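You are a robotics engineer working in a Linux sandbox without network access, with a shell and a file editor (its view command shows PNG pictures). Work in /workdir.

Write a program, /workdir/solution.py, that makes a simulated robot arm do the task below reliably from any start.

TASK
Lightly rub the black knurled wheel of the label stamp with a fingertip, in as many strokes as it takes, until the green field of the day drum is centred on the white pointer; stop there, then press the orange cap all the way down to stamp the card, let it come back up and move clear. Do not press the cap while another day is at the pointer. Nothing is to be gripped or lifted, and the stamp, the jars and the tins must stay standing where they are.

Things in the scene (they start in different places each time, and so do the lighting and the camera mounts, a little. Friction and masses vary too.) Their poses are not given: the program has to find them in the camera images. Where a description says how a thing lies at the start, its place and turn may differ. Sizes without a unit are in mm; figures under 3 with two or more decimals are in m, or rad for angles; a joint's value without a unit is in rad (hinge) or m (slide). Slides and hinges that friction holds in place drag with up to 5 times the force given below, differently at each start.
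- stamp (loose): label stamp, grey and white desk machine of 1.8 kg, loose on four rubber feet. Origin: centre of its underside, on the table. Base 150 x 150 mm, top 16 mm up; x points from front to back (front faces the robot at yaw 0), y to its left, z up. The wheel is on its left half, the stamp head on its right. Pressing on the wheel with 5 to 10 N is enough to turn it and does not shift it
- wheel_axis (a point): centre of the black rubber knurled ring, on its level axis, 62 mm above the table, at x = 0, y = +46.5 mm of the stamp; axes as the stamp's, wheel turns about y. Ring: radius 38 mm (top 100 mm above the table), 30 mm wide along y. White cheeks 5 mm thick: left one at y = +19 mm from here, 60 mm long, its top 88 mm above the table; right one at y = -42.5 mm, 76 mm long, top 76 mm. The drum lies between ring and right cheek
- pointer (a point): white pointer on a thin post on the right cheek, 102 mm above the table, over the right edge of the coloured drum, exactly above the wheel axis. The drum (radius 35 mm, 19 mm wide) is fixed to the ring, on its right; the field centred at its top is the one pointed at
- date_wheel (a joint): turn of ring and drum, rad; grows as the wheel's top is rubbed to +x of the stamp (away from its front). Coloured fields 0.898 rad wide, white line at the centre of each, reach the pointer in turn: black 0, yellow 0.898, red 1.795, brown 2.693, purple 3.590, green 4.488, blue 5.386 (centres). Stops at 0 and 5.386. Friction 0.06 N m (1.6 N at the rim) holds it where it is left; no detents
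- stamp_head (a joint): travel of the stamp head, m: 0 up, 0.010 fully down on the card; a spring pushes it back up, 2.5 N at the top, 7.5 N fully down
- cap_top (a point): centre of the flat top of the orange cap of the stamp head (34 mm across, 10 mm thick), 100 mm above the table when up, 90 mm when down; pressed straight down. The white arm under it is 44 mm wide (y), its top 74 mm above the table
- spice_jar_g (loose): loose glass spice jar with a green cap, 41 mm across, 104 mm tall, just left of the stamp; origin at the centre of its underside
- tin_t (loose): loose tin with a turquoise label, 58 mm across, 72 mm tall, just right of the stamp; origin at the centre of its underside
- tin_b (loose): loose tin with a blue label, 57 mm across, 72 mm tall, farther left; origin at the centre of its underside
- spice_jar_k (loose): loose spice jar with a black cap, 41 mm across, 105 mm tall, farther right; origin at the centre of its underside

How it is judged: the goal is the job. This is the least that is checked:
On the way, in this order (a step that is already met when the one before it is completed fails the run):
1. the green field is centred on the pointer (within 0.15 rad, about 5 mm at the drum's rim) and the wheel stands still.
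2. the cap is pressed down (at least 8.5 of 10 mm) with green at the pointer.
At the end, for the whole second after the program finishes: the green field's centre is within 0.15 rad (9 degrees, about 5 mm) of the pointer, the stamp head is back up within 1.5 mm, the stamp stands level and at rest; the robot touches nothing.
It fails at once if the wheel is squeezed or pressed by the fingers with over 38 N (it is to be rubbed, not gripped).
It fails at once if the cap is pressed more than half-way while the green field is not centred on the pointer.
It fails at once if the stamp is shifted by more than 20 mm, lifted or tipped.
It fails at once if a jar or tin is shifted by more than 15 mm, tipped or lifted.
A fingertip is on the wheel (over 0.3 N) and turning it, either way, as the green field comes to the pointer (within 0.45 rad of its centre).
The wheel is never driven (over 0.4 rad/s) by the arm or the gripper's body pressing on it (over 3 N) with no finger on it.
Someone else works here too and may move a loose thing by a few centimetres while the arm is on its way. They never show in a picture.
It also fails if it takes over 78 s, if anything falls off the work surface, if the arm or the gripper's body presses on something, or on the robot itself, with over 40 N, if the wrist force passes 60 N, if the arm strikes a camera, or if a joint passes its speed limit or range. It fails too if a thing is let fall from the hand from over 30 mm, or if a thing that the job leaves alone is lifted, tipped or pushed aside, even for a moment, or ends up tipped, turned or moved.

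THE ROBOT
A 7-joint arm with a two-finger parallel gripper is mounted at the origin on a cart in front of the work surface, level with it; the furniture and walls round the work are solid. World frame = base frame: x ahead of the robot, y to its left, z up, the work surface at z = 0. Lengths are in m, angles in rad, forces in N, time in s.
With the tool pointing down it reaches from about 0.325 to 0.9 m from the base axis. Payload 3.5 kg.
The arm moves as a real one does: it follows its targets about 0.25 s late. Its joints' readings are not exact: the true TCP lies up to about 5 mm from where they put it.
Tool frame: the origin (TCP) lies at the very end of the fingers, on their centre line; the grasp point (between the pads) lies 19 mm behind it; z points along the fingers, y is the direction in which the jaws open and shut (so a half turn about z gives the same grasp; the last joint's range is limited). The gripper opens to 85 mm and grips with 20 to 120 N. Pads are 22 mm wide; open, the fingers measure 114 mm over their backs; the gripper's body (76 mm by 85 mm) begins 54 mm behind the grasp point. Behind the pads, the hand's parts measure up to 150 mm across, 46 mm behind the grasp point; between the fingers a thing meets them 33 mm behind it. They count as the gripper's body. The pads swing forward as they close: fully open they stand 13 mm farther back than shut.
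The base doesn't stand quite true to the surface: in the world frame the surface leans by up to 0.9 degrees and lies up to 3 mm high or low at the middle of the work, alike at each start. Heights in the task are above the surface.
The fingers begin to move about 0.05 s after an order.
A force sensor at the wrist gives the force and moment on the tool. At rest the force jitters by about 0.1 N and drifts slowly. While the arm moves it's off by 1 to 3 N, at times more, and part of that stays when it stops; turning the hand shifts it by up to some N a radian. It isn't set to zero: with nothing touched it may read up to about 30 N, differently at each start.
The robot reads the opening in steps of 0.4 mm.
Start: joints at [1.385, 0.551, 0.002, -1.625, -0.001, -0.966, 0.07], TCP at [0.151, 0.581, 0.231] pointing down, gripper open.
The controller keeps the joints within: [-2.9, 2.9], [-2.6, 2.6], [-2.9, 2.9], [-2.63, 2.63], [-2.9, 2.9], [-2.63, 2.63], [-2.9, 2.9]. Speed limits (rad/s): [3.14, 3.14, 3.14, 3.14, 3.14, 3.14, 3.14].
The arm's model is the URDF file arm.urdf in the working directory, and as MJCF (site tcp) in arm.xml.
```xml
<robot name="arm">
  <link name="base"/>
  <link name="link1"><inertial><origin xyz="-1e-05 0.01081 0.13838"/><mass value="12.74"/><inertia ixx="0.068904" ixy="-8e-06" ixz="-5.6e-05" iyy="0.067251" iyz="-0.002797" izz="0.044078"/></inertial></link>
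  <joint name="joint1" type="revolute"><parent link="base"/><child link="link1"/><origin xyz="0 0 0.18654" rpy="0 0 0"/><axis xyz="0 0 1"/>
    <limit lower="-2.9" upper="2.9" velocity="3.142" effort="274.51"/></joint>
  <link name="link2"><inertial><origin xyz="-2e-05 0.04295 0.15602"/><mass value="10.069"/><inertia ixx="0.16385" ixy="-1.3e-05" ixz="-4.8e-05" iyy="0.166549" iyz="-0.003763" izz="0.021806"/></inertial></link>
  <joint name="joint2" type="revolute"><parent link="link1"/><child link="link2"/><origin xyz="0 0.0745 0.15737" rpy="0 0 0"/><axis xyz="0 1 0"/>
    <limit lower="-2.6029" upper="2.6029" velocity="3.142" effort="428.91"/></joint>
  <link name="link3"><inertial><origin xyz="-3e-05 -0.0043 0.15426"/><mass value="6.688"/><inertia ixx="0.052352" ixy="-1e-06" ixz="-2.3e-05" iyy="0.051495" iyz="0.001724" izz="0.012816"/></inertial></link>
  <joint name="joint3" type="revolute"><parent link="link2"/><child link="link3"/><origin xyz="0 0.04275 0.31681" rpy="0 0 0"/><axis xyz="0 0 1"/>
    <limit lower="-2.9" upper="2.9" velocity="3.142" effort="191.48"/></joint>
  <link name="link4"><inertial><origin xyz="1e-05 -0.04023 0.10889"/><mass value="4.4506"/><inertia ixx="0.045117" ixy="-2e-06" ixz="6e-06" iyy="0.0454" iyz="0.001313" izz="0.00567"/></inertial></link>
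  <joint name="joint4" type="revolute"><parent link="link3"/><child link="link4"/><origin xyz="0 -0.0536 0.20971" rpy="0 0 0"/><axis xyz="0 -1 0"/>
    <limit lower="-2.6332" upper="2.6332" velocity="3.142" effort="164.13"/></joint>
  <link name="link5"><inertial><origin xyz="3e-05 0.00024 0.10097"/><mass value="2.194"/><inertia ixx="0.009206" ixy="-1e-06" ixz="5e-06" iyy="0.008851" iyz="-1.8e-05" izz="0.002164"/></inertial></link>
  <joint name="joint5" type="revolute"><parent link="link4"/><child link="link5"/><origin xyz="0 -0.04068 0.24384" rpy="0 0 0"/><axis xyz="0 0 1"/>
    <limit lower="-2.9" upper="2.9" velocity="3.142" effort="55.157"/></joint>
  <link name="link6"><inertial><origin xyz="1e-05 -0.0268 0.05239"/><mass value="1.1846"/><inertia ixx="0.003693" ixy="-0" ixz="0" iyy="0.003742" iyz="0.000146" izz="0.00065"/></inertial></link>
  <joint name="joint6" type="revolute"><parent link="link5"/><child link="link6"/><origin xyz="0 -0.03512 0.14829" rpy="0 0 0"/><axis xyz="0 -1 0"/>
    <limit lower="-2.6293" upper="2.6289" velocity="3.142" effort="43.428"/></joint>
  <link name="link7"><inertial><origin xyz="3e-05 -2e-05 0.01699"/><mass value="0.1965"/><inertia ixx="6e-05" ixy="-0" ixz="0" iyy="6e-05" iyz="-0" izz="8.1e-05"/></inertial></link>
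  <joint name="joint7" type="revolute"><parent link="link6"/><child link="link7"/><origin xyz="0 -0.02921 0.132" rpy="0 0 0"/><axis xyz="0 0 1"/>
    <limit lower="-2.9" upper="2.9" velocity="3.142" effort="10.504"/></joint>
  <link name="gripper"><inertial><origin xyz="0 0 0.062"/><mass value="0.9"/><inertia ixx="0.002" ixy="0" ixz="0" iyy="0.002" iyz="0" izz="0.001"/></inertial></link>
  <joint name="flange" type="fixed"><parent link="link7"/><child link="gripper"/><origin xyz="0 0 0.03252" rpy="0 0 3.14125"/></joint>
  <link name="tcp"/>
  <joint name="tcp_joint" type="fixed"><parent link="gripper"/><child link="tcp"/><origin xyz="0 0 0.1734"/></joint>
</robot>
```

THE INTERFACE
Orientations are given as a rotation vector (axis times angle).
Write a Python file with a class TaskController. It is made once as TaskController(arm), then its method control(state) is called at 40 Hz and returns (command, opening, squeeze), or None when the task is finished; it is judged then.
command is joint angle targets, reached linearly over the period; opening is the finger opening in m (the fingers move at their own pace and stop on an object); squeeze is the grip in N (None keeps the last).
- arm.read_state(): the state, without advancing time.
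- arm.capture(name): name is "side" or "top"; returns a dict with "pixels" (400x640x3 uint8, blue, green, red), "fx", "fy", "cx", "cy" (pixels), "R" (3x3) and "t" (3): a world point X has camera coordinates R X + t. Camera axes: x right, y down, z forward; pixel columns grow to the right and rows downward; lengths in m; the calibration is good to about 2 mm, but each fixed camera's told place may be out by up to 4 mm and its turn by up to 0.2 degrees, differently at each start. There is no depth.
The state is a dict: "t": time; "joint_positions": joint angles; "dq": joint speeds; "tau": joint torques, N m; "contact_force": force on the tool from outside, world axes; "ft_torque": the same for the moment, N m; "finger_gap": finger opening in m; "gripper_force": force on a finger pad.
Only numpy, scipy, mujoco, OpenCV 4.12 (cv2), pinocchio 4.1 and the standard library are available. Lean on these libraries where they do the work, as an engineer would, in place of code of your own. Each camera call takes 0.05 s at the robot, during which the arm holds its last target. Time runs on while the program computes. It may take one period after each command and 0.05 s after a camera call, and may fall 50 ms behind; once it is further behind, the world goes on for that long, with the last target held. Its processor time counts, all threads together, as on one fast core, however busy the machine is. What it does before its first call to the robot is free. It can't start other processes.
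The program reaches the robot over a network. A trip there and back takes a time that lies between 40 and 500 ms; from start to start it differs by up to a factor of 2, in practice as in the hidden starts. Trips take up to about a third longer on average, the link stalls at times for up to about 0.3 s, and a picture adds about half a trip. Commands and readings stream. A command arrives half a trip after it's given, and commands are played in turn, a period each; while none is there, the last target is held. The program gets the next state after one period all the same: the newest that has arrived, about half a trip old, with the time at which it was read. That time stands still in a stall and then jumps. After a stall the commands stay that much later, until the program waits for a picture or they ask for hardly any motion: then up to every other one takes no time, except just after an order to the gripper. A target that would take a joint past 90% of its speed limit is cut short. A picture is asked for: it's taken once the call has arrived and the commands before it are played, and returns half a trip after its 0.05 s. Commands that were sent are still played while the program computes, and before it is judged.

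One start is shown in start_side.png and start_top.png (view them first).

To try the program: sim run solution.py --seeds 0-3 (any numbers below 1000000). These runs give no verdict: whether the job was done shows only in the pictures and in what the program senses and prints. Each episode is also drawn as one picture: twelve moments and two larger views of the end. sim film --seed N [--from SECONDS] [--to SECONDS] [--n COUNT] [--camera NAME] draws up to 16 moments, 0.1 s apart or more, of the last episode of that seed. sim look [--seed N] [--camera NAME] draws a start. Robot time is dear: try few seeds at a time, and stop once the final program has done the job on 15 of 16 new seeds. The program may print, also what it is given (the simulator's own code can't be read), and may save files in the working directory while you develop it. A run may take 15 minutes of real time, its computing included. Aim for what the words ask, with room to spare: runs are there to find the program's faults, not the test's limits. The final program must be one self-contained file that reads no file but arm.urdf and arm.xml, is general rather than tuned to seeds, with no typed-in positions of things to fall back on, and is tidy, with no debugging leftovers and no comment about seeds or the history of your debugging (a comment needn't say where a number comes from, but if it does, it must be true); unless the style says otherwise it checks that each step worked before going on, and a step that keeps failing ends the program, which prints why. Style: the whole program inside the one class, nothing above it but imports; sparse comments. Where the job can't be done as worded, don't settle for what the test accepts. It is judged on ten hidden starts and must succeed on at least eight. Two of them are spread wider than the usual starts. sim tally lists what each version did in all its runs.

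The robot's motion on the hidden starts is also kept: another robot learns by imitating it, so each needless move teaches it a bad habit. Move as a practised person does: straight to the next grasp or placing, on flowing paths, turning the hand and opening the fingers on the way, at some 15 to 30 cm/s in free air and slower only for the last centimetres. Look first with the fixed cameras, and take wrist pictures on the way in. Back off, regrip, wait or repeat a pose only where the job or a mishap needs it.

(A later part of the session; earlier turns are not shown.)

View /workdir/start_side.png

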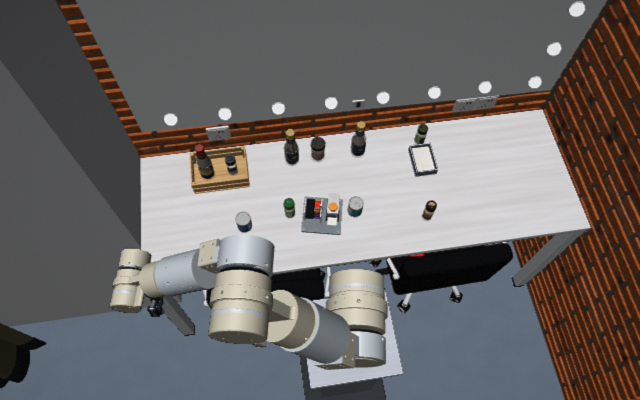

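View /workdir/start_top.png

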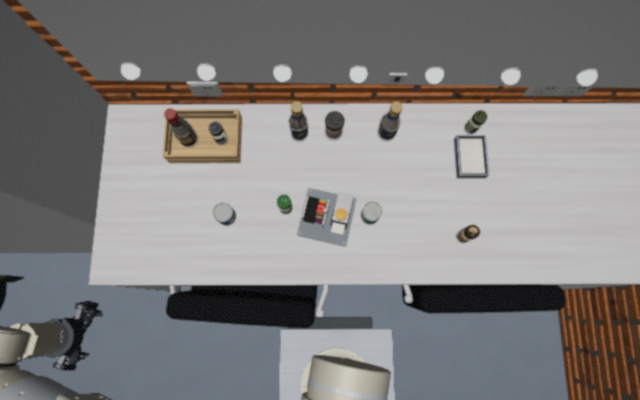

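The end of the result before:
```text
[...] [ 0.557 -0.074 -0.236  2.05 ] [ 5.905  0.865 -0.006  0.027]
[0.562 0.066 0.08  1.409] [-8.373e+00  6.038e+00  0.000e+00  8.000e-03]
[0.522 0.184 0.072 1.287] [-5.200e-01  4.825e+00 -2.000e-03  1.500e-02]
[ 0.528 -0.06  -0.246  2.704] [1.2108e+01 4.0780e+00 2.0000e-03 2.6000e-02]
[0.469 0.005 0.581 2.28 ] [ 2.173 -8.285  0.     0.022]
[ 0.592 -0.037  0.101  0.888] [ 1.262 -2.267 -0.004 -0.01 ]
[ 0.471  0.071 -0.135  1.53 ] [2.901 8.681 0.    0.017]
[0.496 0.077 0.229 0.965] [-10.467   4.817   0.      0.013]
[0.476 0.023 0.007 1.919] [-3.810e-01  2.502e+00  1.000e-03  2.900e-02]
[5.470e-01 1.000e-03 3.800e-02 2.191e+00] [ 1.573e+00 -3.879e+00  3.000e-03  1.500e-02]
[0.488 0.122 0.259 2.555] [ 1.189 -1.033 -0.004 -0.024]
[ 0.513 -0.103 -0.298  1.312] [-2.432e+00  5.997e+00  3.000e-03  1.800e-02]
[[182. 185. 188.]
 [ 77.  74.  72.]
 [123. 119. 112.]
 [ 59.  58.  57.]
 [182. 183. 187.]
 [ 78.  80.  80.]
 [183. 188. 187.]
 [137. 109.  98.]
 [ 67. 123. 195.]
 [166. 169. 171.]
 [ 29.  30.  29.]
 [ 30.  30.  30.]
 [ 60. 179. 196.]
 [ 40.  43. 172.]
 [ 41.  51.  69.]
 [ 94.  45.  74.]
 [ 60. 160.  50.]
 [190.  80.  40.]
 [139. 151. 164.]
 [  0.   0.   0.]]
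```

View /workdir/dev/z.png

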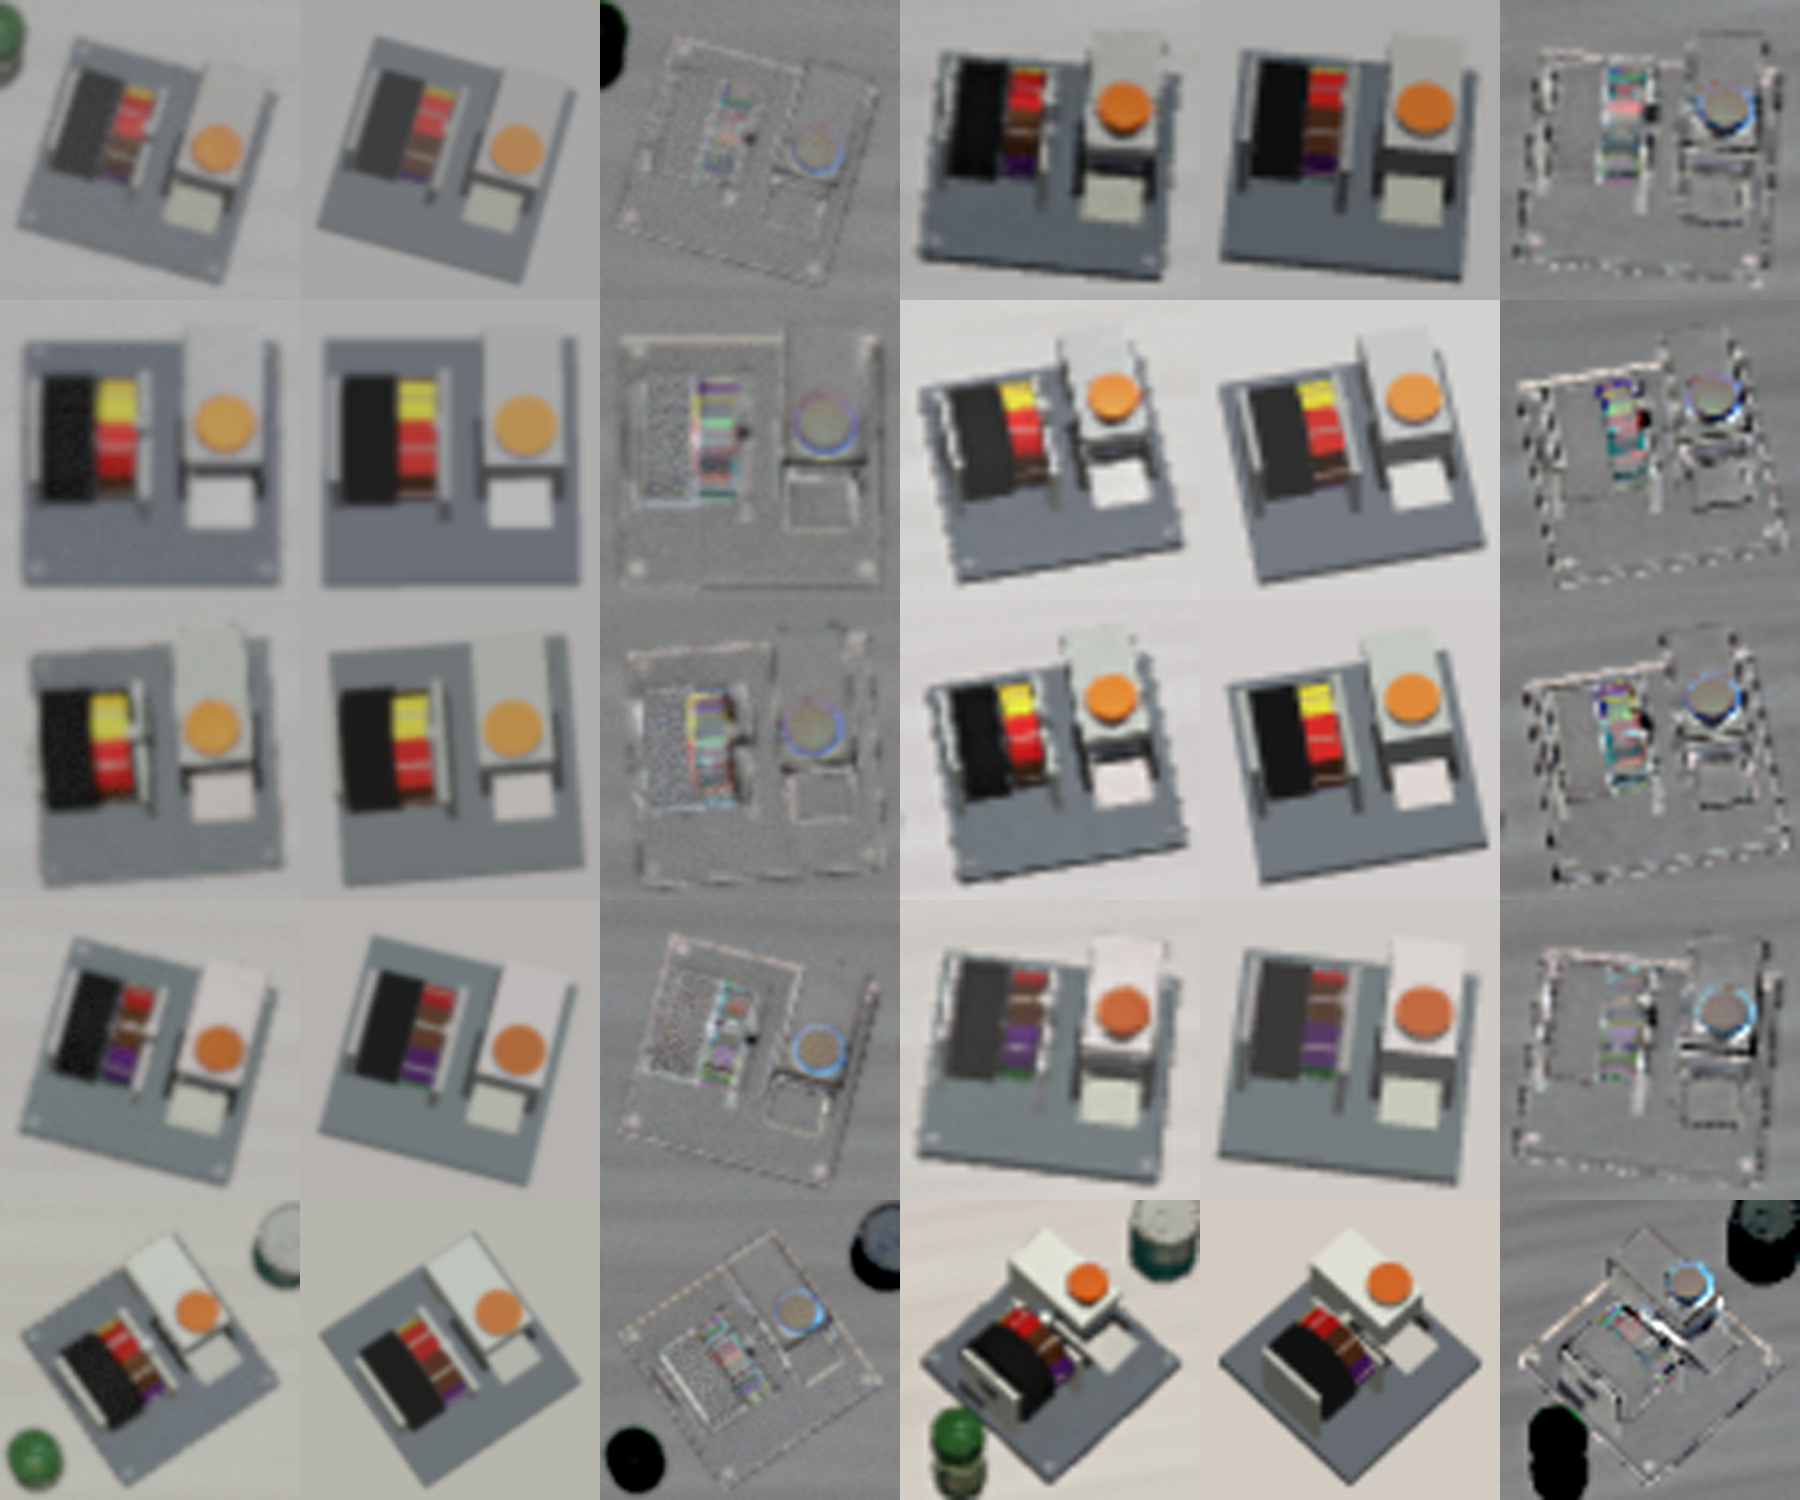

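```bash
cd /workdir; sed -i "s/^G=dict(.*/G=dict(capx=0,capy=-40,arm0=-18,arm1=64,armz=42,card0=-42,cardw=18,anv0=-25,anvw=25,anv1=24,anvz=22,d0=10,d1=30,r0=31.5,r1=61,rr=37.5,pt=3,pty=7,base=74.5,line=.03,dr=35)/" dev/vis.py
python - <<'E'
v=open('dev/vis.py').read().split("if __name__")[0]
open('dev/probe.py','w').write(v+'''
import mujoco
from scipy.spatial.transform import Rotation as Ro
class TaskController:
    def __init__(s,arm):
        s.arm=arm;s.m=mujoco.MjModel.from_xml_path('/workdir/arm.xml');s.d=mujoco.MjData(s.m);s.log=[];s.g=s.run();s.caps=[];s.tag=''
        s.st=arm.read_state();s.q=s.st['joint_positions'].copy()
    def fk(s,q):
        s.d.qpos[:]=q;mujoco.mj_kinematics(s.m,s.d);mujoco.mj_comPos(s.m,s.d);return s.d.site_xpos[0].copy(),s.d.site_xmat[0].reshape(3,3).copy()
    def ik(s,p,R):
        q=s.q.copy();J=np.zeros((6,7))
        for i in range(3):
            a,b=s.fk(q);mujoco.mj_jacSite(s.m,s.d,J[:3],J[3:],0)
            q+=np.linalg.pinv(J)@np.r_[p-a,Ro.from_matrix(R@b.T).as_rotvec()]
        s.q=q;s.p=p;return q
    def control(s,st):
        s.st=st
        try:q=next(s.g)
        except StopIteration:
            pickle.dump((s.log,s.caps,s.pose),open('/workdir/dev/probe.pkl','wb'));return None
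        s.log.append(dict(st,tag=s.tag,cmd=s.p.copy(),pos=s.fk(st['joint_positions'])[0]));return q,0.,40
    def line(s,p,T):
        a=s.p.copy();n=int(T*40)
        for i in range(1,n+1):
            u=i/n;yield s.ik(a+(p-a)*(3*u*u-2*u**3),s.R)
    def hold(s,T):
        for i in range(int(T*40)):yield s.q
    def cap(s):
        s.caps.append({n:s.arm.capture(n) for n in('top','side')})
    def run(s):
        s.cap();P=[fit(c,coarse(c)+[1.8],G,.6,5)[0] for c in s.caps[0].values()];s.pose=p=.6*P[0]+.4*P[1];print(P)
        Rz=Ro.from_euler('z',p[2]).as_matrix();W=np.r_[p[:2],0]+Rz@[0,.0465,.1];t=.52
        z=Rz@[0,-np.sin(t),-np.cos(t)];y=Rz[:,0];p0,R0=s.fk(s.q);print(R0)
        if y@R0[:,1]<0:y=-y
        s.R=R=np.c_[np.cross(y,z),y,z];W=W+Rz@[0,-.011*np.cos(t),.011*np.sin(t)];s.pose=(p,W,Rz)
        H=W+[0,0,.015];rv=Ro.from_matrix(R@R0.T).as_rotvec();s.tag='go'
        for i in range(1,121):
            u=i/120;u=u**3*(10-15*u+6*u*u)
            yield s.ik((1-u)**2*p0+2*u*(1-u)*(H+[0,.03,.1])+u*u*H,Ro.from_rotvec(rv*u).as_matrix()@R0)
        yield from s.hold(.5);s.cap();yield from s.hold(.3);print(s.q)
        f0=s.st['contact_force'].copy();s.tag='down'
        while s.st['contact_force'][2]-f0[2]<3 and s.p[2]>W[2]-.012: yield s.ik(s.p-[0,0,.004/40],R)
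        s.tag='hold';yield from s.hold(1)
        for i in range(4):
            if s.st['contact_force'][2]-f0[2]<10:
                s.tag='step';yield from s.line(s.p-[0,0,.0005],.1);yield from s.hold(.7)
        c=s.p.copy();s.tag='fwd';yield from s.line(c+Rz[:,0]*.012,1.5);yield from s.hold(.6);s.cap()
        s.tag='back';yield from s.line(c-Rz[:,0]*.012,2);yield from s.hold(.6);s.cap()
        s.tag='up';yield from s.line(s.p+[0,0,.015],.4);yield from s.hold(1);s.cap()
''')
E
sim run dev/probe.py --seeds 0
cat > dev/pl.py <<'E'
import pickle,numpy as np,cv2
def plot(series,t,fn,W=1600,h=220):
    ims=[]
    for name,Y in series:
        Y=np.array(Y,float).reshape(len(t),-1);im=np.full((h,W,3),255,np.uint8);lo,hi=np.nanmin(Y),np.nanmax(Y)+1e-9
        X=(np.array(t)-t[0])/(t[-1]-t[0])*(W-60)+55
        for s in range(int(t[0])+1,int(t[-1])+1):
            x=int((s-t[0])/(t[-1]-t[0])*(W-60)+55);cv2.line(im,(x,0),(x,h),(225,)*3);cv2.putText(im,str(s),(x,h-2),0,.35,(0,0,0))
        for v in np.linspace(lo,hi,6):
            y=int(h-15-(v-lo)/(hi-lo)*(h-30));cv2.line(im,(55,y),(W,y),(225,)*3);cv2.putText(im,'%.2f'%v,(0,y),0,.4,(0,0,0))
        for j in range(Y.shape[1]):
            cv2.polylines(im,[np.c_[X,h-15-(Y[:,j]-lo)/(hi-lo)*(h-30)].astype(np.int32)],False,[(0,0,255),(0,150,0),(255,0,0),(0,0,0),(200,0,200)][j],1,16)
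        cv2.putText(im,name,(70,14),0,.5,(0,0,0));ims.append(im)
    cv2.imwrite(fn,np.vstack(ims))
if __name__=='__main__':
    log,caps,(p,W,Rz)=pickle.load(open('dev/probe.pkl','rb'))
    log=[l for l in log if l['tag']!='go']
    g=lambda k:np.array([l[k] for l in log]);t=g('t');F=(g('contact_force')-log[0]['contact_force'])@Rz;c=(g('cmd')-W)@Rz*1e3;m=(g('pos')-W)@Rz*1e3
    plot([('F',F),('x',np.c_[c[:,0],m[:,0]]),('z',np.c_[c[:,2],m[:,2]].clip(-20,5)),('err',(m-c).clip(-3,3)),('gap',g('finger_gap'))],t,'dev/p.png')
    rows=[]
    for n in('top','side'):
        r=[]
        for d in caps[1:]:
            c=d[n];q=c['R']@W+c['t'];u=int(c['fx']*q[0]/q[2]+c['cx']);v=int(c['fy']*q[1]/q[2]+c['cy']);r.append(c['pixels'][v-50:v+50,u-60:u+50])
        rows.append(np.hstack(r))
    cv2.imwrite('dev/z.png',cv2.resize(np.vstack(rows),None,fx=4,fy=4,interpolation=cv2.INTER_CUBIC))
E
python dev/pl.py; ls pics
```

View /workdir/dev/p.png

View /workdir/dev/z.png

```text
seed 0: ran (19.71 s, 0.08 s of it while the program computed)
  peaks (forces smoothed over 0.04 s; joint_speed as a share of its limit): {'wrist_N': 15.53, 'joint_speed': 0.25}
  printed:
    [array([0.50589423, 0.07183982, 0.22670116, 1.86412356]), array([0.49601957, 0.07700094, 0.22980625, 1.82572655])]
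    [[ 2.50275940e-01  9.68172763e-01 -1.85891001e-03]
     [ 9.68174528e-01 -2.50275853e-01  2.83183165e-04]
     [-1.91070059e-04 -1.87062325e-03 -9.99998232e-01]]
    [ 0.78460534  0.77018074 -0.26969515 -1.95053904 -0.4874264  -0.68366626
     -0.80890346]
seed 0 drawn, picture: /workdir/pics/film_14_0.png
1 run
film_14_0.png
look_2.png
```

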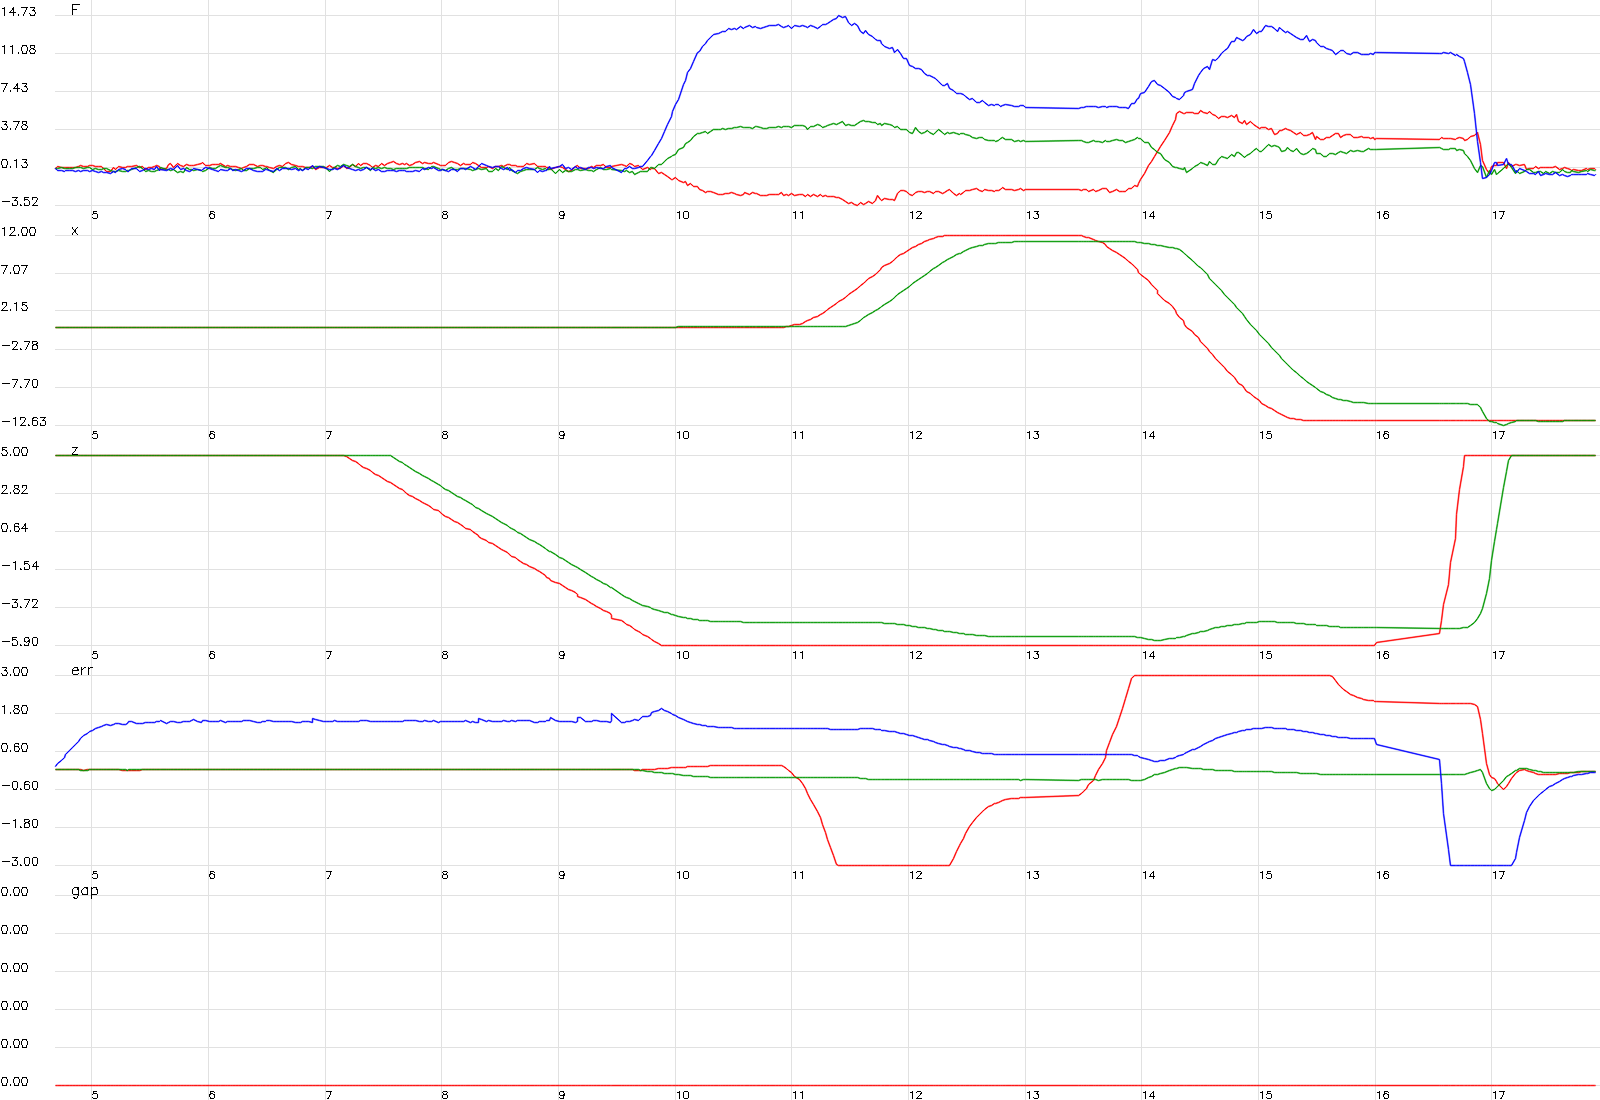

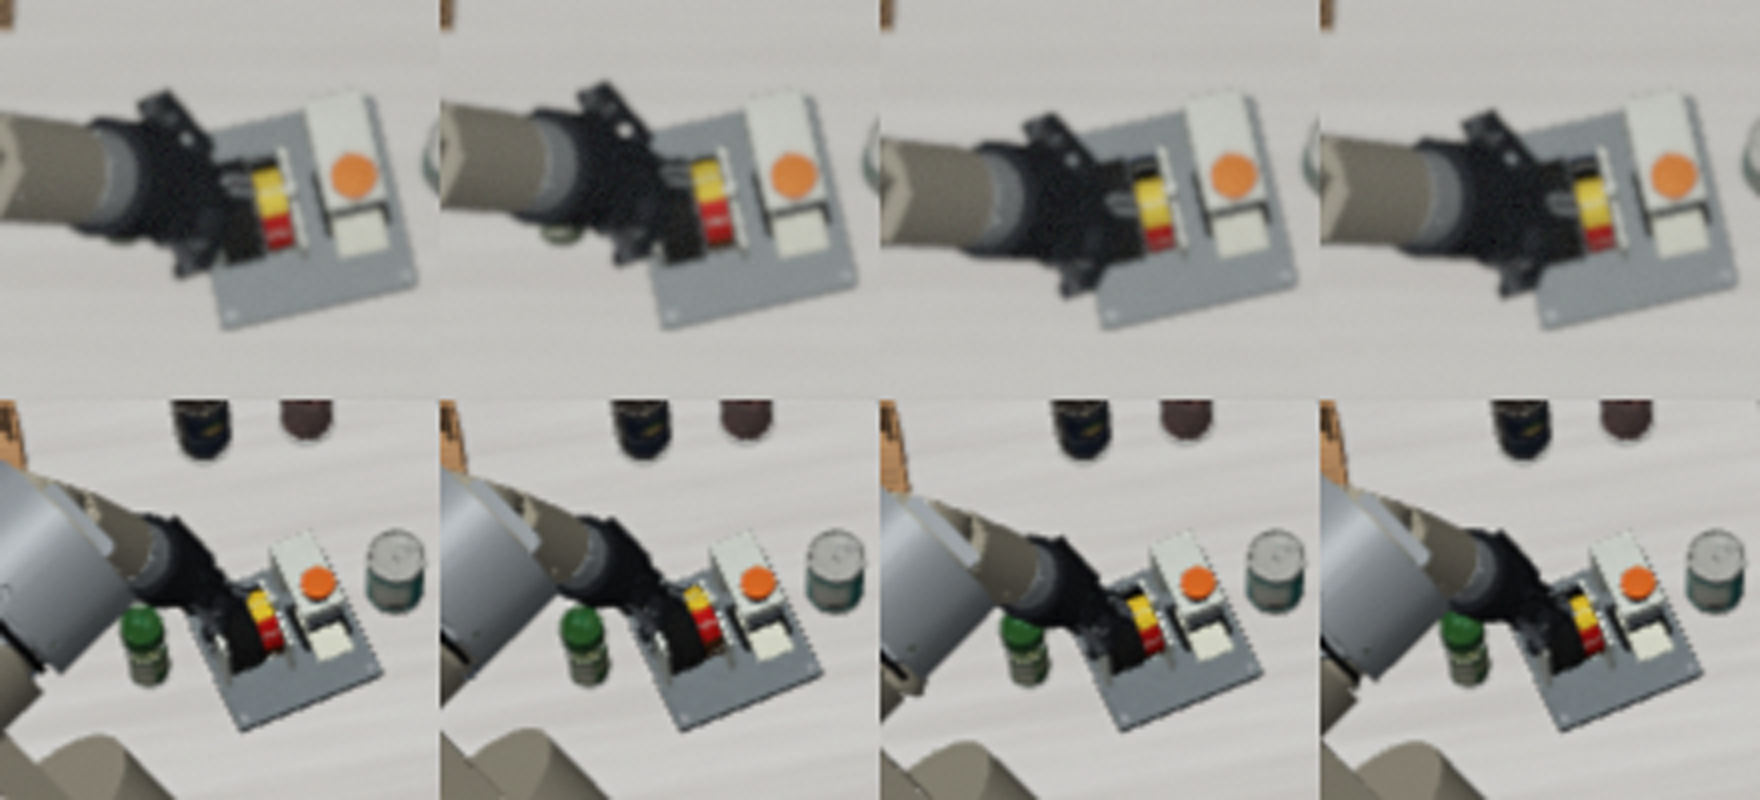

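View /workdir/pics/film_14_0.png

```bash
cd /workdir; cat > dev/an.py <<'E'
import pickle,numpy as np,sys
sys.path.insert(0,'dev');from vis import *
np.set_printoptions(precision=2,suppress=True,linewidth=150)
log,caps,(p,W,Rz)=pickle.load(open('dev/probe.pkl','rb'))
f0=[l for l in log if l['tag']=='down'][0]['contact_force']
for l in log[::4]:
    if l['t']<5 or 9.4<l['t']<17.5: print('%.2f'%l['t'],l['tag'],(l['cmd']-W)@Rz*1e3,(l['pos']-W)@Rz*1e3,(l['contact_force']-f0)@Rz)
np.set_printoptions(precision=4)
for d in caps:
    print([fit(c,[*p[:3],1.0],G,.6,10)[0] for c in d.values()])
E
python dev/an.py
```

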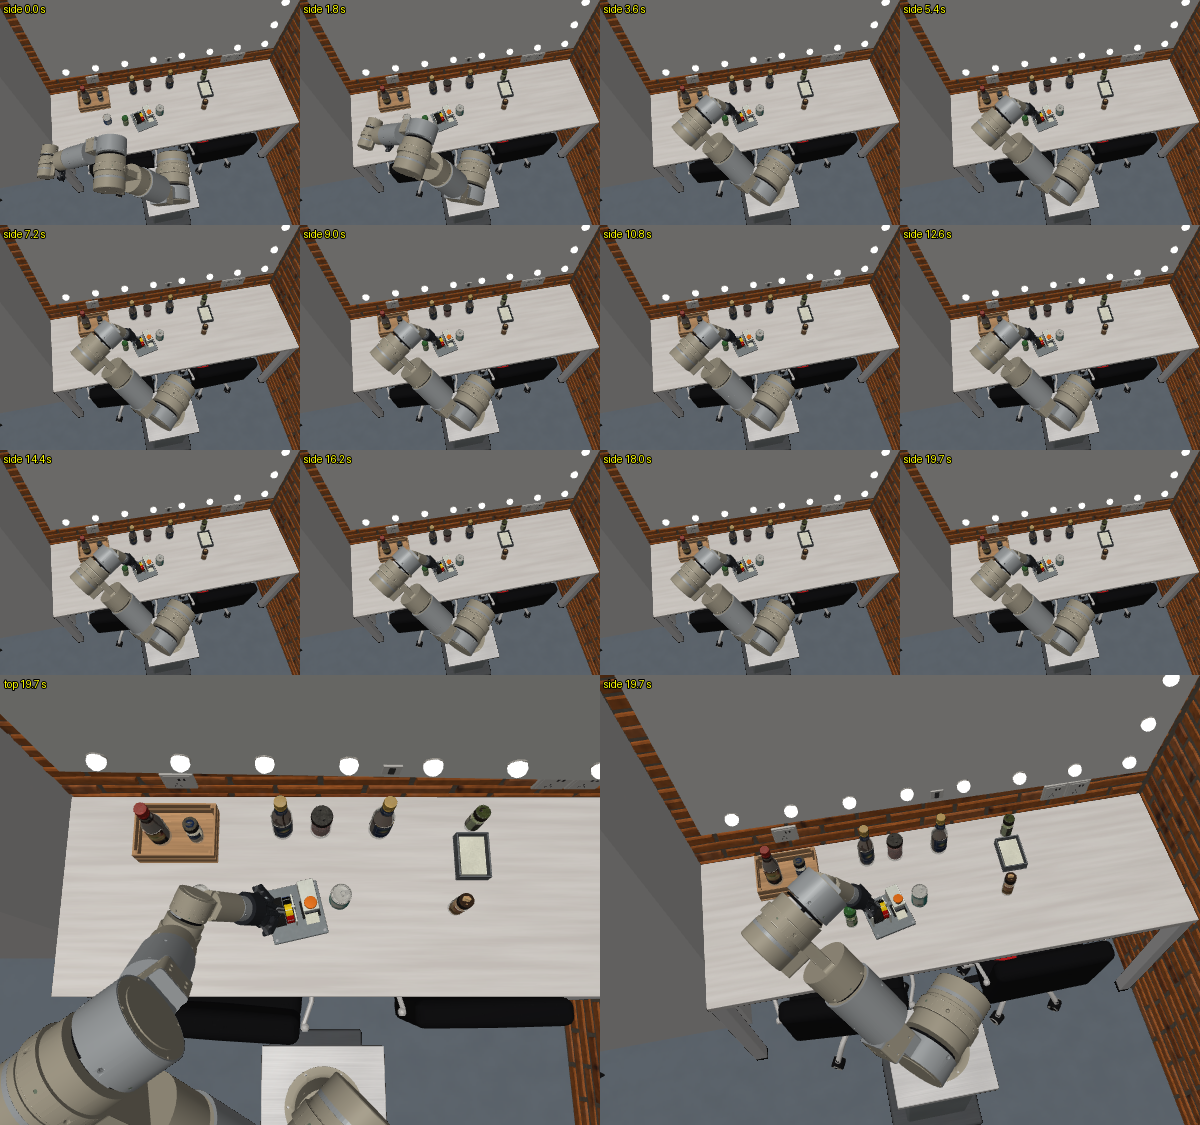

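```text
0.00 go [-228.87  536.87  125.63] [-228.87  536.87  125.63] [1.78 0.05 1.39]
0.56 go [-228.55  536.18  125.61] [-228.88  536.91  125.66] [ 1.36 -0.04  1.37]
0.66 go [-227.1   533.06  125.55] [-228.92  536.96  125.66] [1.48 0.   1.37]
0.76 go [-223.84  526.03  125.39] [-228.89  536.92  125.65] [1.52 0.   1.39]
0.88 go [-218.28  514.04  125.1 ] [-228.73  536.79  125.95] [1.58 0.37 1.38]
0.97 go [-210.18  496.53  124.62] [-228.13  534.82  125.81] [1.03 0.14 0.88]
1.06 go [-199.47  473.36  123.88] [-226.5   530.71  125.45] [1.26 1.29 1.21]
1.17 go [-186.32  444.81  122.81] [-221.85  521.43  125.22] [1.68 0.54 0.71]
1.25 go [-171.04  411.53  121.28] [-216.61  510.73  125.02] [0.94 0.95 1.39]
1.37 go [-154.1   374.46  119.21] [-206.59  490.03  124.54] [1.6  2.91 0.36]
1.47 go [-136.05  334.75  116.48] [-195.69  467.05  123.83] [1.35 0.69 0.73]
1.57 go [-117.53  293.69  113.01] [-181.89  438.93  122.86] [0.35 1.12 1.33]
1.67 go [-99.14 252.57 108.73] [-166.12  406.48  121.41] [ 2.   -0.58  1.49]
1.77 go [-81.48 212.64 103.6 ] [-148.85  370.54  119.34] [ 1.28  3.15 -0.04]
1.86 go [-65.07 175.    97.64] [-132.26  335.44  116.81] [ 2.5  -1.43  0.58]
1.97 go [-50.31 140.56  90.91] [-112.4   292.58  113.17] [ 2.48 -1.46  0.47]
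2.07 go [-37.5  109.97  83.51] [-94.35 252.98 109.18] [ 1.48 -0.81  0.35]
2.16 go [-26.78  83.64  75.62] [-78.8  217.48 104.37] [ 0.1   0.58 -0.  ]
2.27 go [-18.17  61.68  67.42] [-61.89 177.74  97.8 ] [1.26 1.05 1.79]
2.37 go [-11.57  43.99  59.14] [-48.05 144.06  91.01] [0.31 0.3  0.01]
2.48 go [-6.79 30.25 51.04] [-35.19 111.61  82.99] [0.28 0.73 0.37]
2.57 go [-3.55 19.98 43.38] [-26.11  87.82  75.79] [ 0.9  -0.6   1.04]
2.65 go [-1.54 12.63 36.37] [-19.27  69.23  69.05] [ 1.29 -0.38  0.47]
2.77 go [-0.44  7.59 30.23] [-11.8   48.01  59.55] [ 2.36  1.24 -1.17]
2.87 go [ 0.05  4.3  25.1 ] [-7.15 33.99 51.6 ] [ 0.57 -0.93  0.4 ]
2.97 go [ 0.19  2.26 21.09] [-4.02 23.3  43.96] [1.06 0.29 0.75]
3.07 go [ 0.16  1.06 18.19] [-2.18 14.95 36.85] [0.64 0.19 0.08]
3.16 go [ 0.08  0.41 16.33] [-1.09 10.07 31.21] [-0.02 -0.1  -0.76]
3.27 go [ 0.02  0.11 15.36] [-0.35  6.25 25.78] [ 0.58 -0.19  0.35]
3.38 go [ 0.    0.01 15.03] [-0.02  3.77 21.67] [-0.28 -0.48 -0.49]
3.47 go [ 0.  0. 15.] [ 0.09  2.4  19.16] [-0.01  0.25 -0.15]
3.57 go [ 0.  0. 15.] [ 0.13  1.42 17.34] [ 0.03 -0.45 -0.28]
3.67 go [ 0.  0. 15.] [ 0.16  0.81 16.29] [ 0.1  -0.13 -0.5 ]
3.77 go [ 0.  0. 15.] [ 0.17  0.45 15.76] [ 0.19 -0.1  -0.27]
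3.85 go [ 0.  0. 15.] [ 0.18  0.27 15.52] [ 0.23 -0.16 -0.21]
3.97 go [ 0.  0. 15.] [ 0.14  0.13 15.31] [ 0.08 -0.08 -0.35]
4.47 go [ 0.  0. 15.] [ 0.02  0.   15.02] [ 0.29  0.25 -0.31]
4.58 go [ 0.  0. 15.] [ 0.01  0.   15.01] [ 0.31  0.06 -0.25]
4.68 down [ 0.   0.  14.9] [ 0.01  0.   15.01] [0. 0. 0.]
4.78 down [ 0.   0.  14.5] [ 0.  0. 15.] [ 0.09 -0.04 -0.19]
4.88 down [ 0.   0.  14.1] [ 0.  0. 15.] [ 0.13  0.06 -0.25]
4.98 down [ 0.   0.  13.7] [ 0.02  0.01 14.91] [ 0.31  0.07 -0.27]
9.45 down [ 0.   0.  -4.3] [ 0.01  0.   -2.62] [ 0.18 -0.1   0.03]
9.58 down [ 0.   0.  -4.7] [ 0.01  0.01 -3.16] [ 0.22 -0.21 -0.03]
9.68 down [ 0.   0.  -5.1] [-0.    0.   -3.52] [ 0.23 -0.39  0.09]
9.79 down [ 0.   0.  -5.5] [ 0.02 -0.05 -3.78] [-0.14  0.1   1.18]
9.88 down [ 0.   0.  -5.9] [ 0.04 -0.09 -3.96] [-0.39  0.33  2.87]
9.97 hold [ 0.   0.  -5.9] [ 0.06 -0.12 -4.14] [-1.04  1.22  5.48]
10.08 hold [ 0.   0.  -5.9] [ 0.09 -0.17 -4.33] [-1.3   2.37  8.42]
10.19 hold [ 0.   0.  -5.9] [ 0.11 -0.2  -4.46] [-1.73  3.37 11.17]
10.28 hold [ 0.   0.  -5.9] [ 0.13 -0.22 -4.52] [-2.23  3.37 12.25]
10.38 hold [ 0.   0.  -5.9] [ 0.13 -0.22 -4.56] [-2.49  3.77 13.01]
10.48 hold [ 0.   0.  -5.9] [ 0.14 -0.23 -4.57] [-2.34  3.87 13.35]
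10.58 hold [ 0.   0.  -5.9] [ 0.14 -0.23 -4.58] [-2.49  3.91 13.43]
10.68 hold [ 0.   0.  -5.9] [ 0.14 -0.23 -4.58] [-2.41  4.03 13.59]
10.78 hold [ 0.   0.  -5.9] [ 0.14 -0.23 -4.59] [-2.6   3.86 13.64]
10.88 hold [ 0.   0.  -5.9] [ 0.14 -0.23 -4.59] [-2.56  4.03 13.81]
10.97 fwd [ 0.15 -0.   -5.9 ] [ 0.14 -0.23 -4.59] [-2.6   4.05 13.71]
11.09 fwd [ 0.58 -0.   -5.9 ] [ 0.14 -0.23 -4.59] [-2.49  4.12 13.71]
11.18 fwd [ 1.25  0.   -5.9 ] [ 0.14 -0.23 -4.59] [-2.5   4.02 13.62]
11.28 fwd [ 2.1  0.  -5.9] [ 0.14 -0.23 -4.6 ] [-2.57  3.99 13.83]
11.38 fwd [ 3.11  0.   -5.9 ] [ 0.14 -0.24 -4.62] [-2.79  4.24 14.41]
11.48 fwd [ 4.22  0.   -5.9 ] [ 0.27 -0.24 -4.63] [-3.39  4.22 14.03]
11.58 fwd [ 5.4  0.  -5.9] [ 0.94 -0.25 -4.6 ] [-3.3   4.54 13.11]
11.69 fwd [ 6.6  0.  -5.9] [ 2.   -0.29 -4.6 ] [-3.36  4.43 12.65]
11.77 fwd [ 7.78  0.   -5.9 ] [ 2.72 -0.29 -4.64] [-3.11  4.15 12.02]
11.88 fwd [ 8.89  0.   -5.9 ] [ 3.87 -0.3  -4.69] [-3.06  3.93 11.12]
11.98 fwd [ 9.9  0.  -5.9] [ 5.09 -0.31 -4.78] [-2.27  3.74 10.55]
12.08 fwd [10.75  0.   -5.9 ] [ 6.23 -0.3  -4.87] [-2.26  3.56  9.59]
12.18 fwd [11.42  0.   -5.9 ] [ 7.32 -0.3  -4.97] [-2.19  3.4   8.91]
12.29 fwd [11.85  0.   -5.9 ] [ 8.41 -0.3  -5.09] [-2.41  3.4   7.95]
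12.38 fwd [12.   0.  -5.9] [ 9.22 -0.3  -5.18] [-2.43  3.42  7.49]
12.47 fwd [12.   0.  -5.9] [ 9.84 -0.3  -5.25] [-2.33  3.38  7.05]
12.58 fwd [12.   0.  -5.9] [10.5  -0.31 -5.34] [-1.98  2.88  6.34]
12.68 fwd [12.   0.  -5.9] [10.84 -0.31 -5.38] [-2.13  2.65  6.02]
12.77 fwd [12.   0.  -5.9] [10.99 -0.31 -5.4 ] [-2.11  2.66  6.09]
12.88 fwd [12.   0.  -5.9] [11.09 -0.31 -5.41] [-2.03  2.74  6.02]
12.98 fwd [12.   0.  -5.9] [11.13 -0.31 -5.42] [-2.09  2.63  5.99]
13.50 back [11.83  0.   -5.9 ] [11.16 -0.31 -5.42] [-2.02  2.56  5.83]
13.60 back [11.33  0.   -5.9 ] [11.16 -0.31 -5.42] [-2.18  2.58  5.92]
13.70 back [10.54  0.   -5.9 ] [11.16 -0.31 -5.42] [-1.96  2.59  5.84]
13.81 back [ 9.5  0.  -5.9] [11.16 -0.32 -5.42] [-2.23  2.65  5.85]
13.91 back [ 8.25  0.   -5.9 ] [11.15 -0.32 -5.42] [-1.97  2.65  6.2 ]
13.99 back [ 6.82 -0.   -5.9 ] [11.   -0.34 -5.49] [-1.05  2.84  7.18]
14.11 back [ 5.24 -0.   -5.9 ] [10.73 -0.16 -5.62] [1.1  1.79 8.47]
14.19 back [ 3.55 -0.   -5.9 ] [10.53 -0.07 -5.59] [2.63 0.89 7.64]
14.30 back [ 1.79 -0.   -5.9 ] [10.2   0.06 -5.48] [5.23 0.04 6.71]
14.38 back [ 0.   0.  -5.9] [ 9.41  0.07 -5.36] [ 5.34 -0.45  7.39]
14.50 back [-1.79  0.   -5.9 ] [ 7.73  0.03 -5.15] [5.56 0.58 9.25]
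14.61 back [-3.55  0.   -5.9 ] [ 6.01  0.   -4.96] [ 5.19  0.35 10.41]
14.71 back [-5.24  0.   -5.9 ] [ 4.33 -0.03 -4.81] [ 4.95  1.05 11.34]
14.81 back [-6.82 -0.   -5.9 ] [ 2.65 -0.04 -4.71] [ 5.15  1.51 12.56]
14.90 back [-8.25 -0.   -5.9 ] [ 1.05 -0.05 -4.64] [ 4.23  1.25 12.62]
15.01 back [-9.5 -0.  -5.9] [-0.84 -0.06 -4.58] [ 3.84  1.63 13.17]
15.11 back [-10.54  -0.    -5.9 ] [-2.54 -0.06 -4.57] [ 3.86  2.14 13.58]
15.20 back [-11.33  -0.    -5.9 ] [-4.03 -0.07 -4.59] [ 3.61  1.58 13.34]
15.30 back [-11.83  -0.    -5.9 ] [-5.52 -0.09 -4.63] [ 3.42  1.66 12.76]
15.41 back [-12.   -0.   -5.9] [-6.96 -0.12 -4.7 ] [ 3.19  1.38 12.74]
15.50 back [-12.   -0.   -5.9] [-7.96 -0.12 -4.75] [ 3.03  1.42 12.13]
15.61 back [-12.   -0.   -5.9] [-8.86 -0.13 -4.82] [ 3.01  1.4  11.46]
15.70 back [-12.   -0.   -5.9] [-9.36 -0.14 -4.87] [ 3.    1.61 11.28]
15.79 back [-12.   -0.   -5.9] [-9.61 -0.14 -4.9 ] [ 3.27  1.68 10.96]
15.90 back [-12.   -0.   -5.9] [-9.76 -0.14 -4.91] [ 2.98  1.65 10.95]
15.99 back [-12.   -0.   -5.9] [-9.82 -0.14 -4.92] [ 2.77  1.78 11.11]
16.58 up [-12.    -0.    -3.56] [-9.89 -0.15 -4.93] [ 2.88  1.81 11.09]
16.70 up [-12.   -0.    1.6] [-9.89 -0.15 -4.93] [ 2.86  1.76 10.97]
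16.79 up [-12.    -0.     6.76] [-9.9  -0.12 -4.87] [2.8  1.1  9.19]
16.90 up [-12.   -0.    9.1] [-10.39   0.    -4.11] [2.3  0.24 0.54]
17.00 up [-12.   -0.    9.1] [-12.23  -0.65  -1.04] [ 0.17 -0.55 -0.25]
17.10 up [-12.   -0.    9.1] [-12.63  -0.32   3.11] [ 0.54 -0.01  0.35]
17.20 up [-12.   -0.    9.1] [-12.12  -0.03   6.32] [ 0.39 -0.5  -0.33]
17.30 up [-12.   -0.    9.1] [-12.02   0.05   7.75] [-0.1  -0.12 -0.33]
17.40 up [-12.   -0.    9.1] [-12.13  -0.04   8.3 ] [-0.06 -0.3  -0.32]
17.49 up [-12.   -0.    9.1] [-12.15  -0.09   8.56] [ 0.12 -0.48 -0.55]
[array([0.5059, 0.0718, 0.2273, 0.9685]), array([0.496 , 0.077 , 0.2289, 0.9461])]
[array([0.5061, 0.0725, 0.227 , 0.9566]), array([0.4965, 0.077 , 0.2254, 0.9202])]
[array([0.5062, 0.0723, 0.2239, 1.1429]), array([0.4965, 0.077 , 0.2274, 1.2227])]
[array([0.506 , 0.0725, 0.227 , 0.7342]), array([0.4963, 0.0771, 0.2273, 1.0138])]
[array([0.506 , 0.0725, 0.2259, 0.7332]), array([0.4965, 0.0771, 0.228 , 0.9853])]
```

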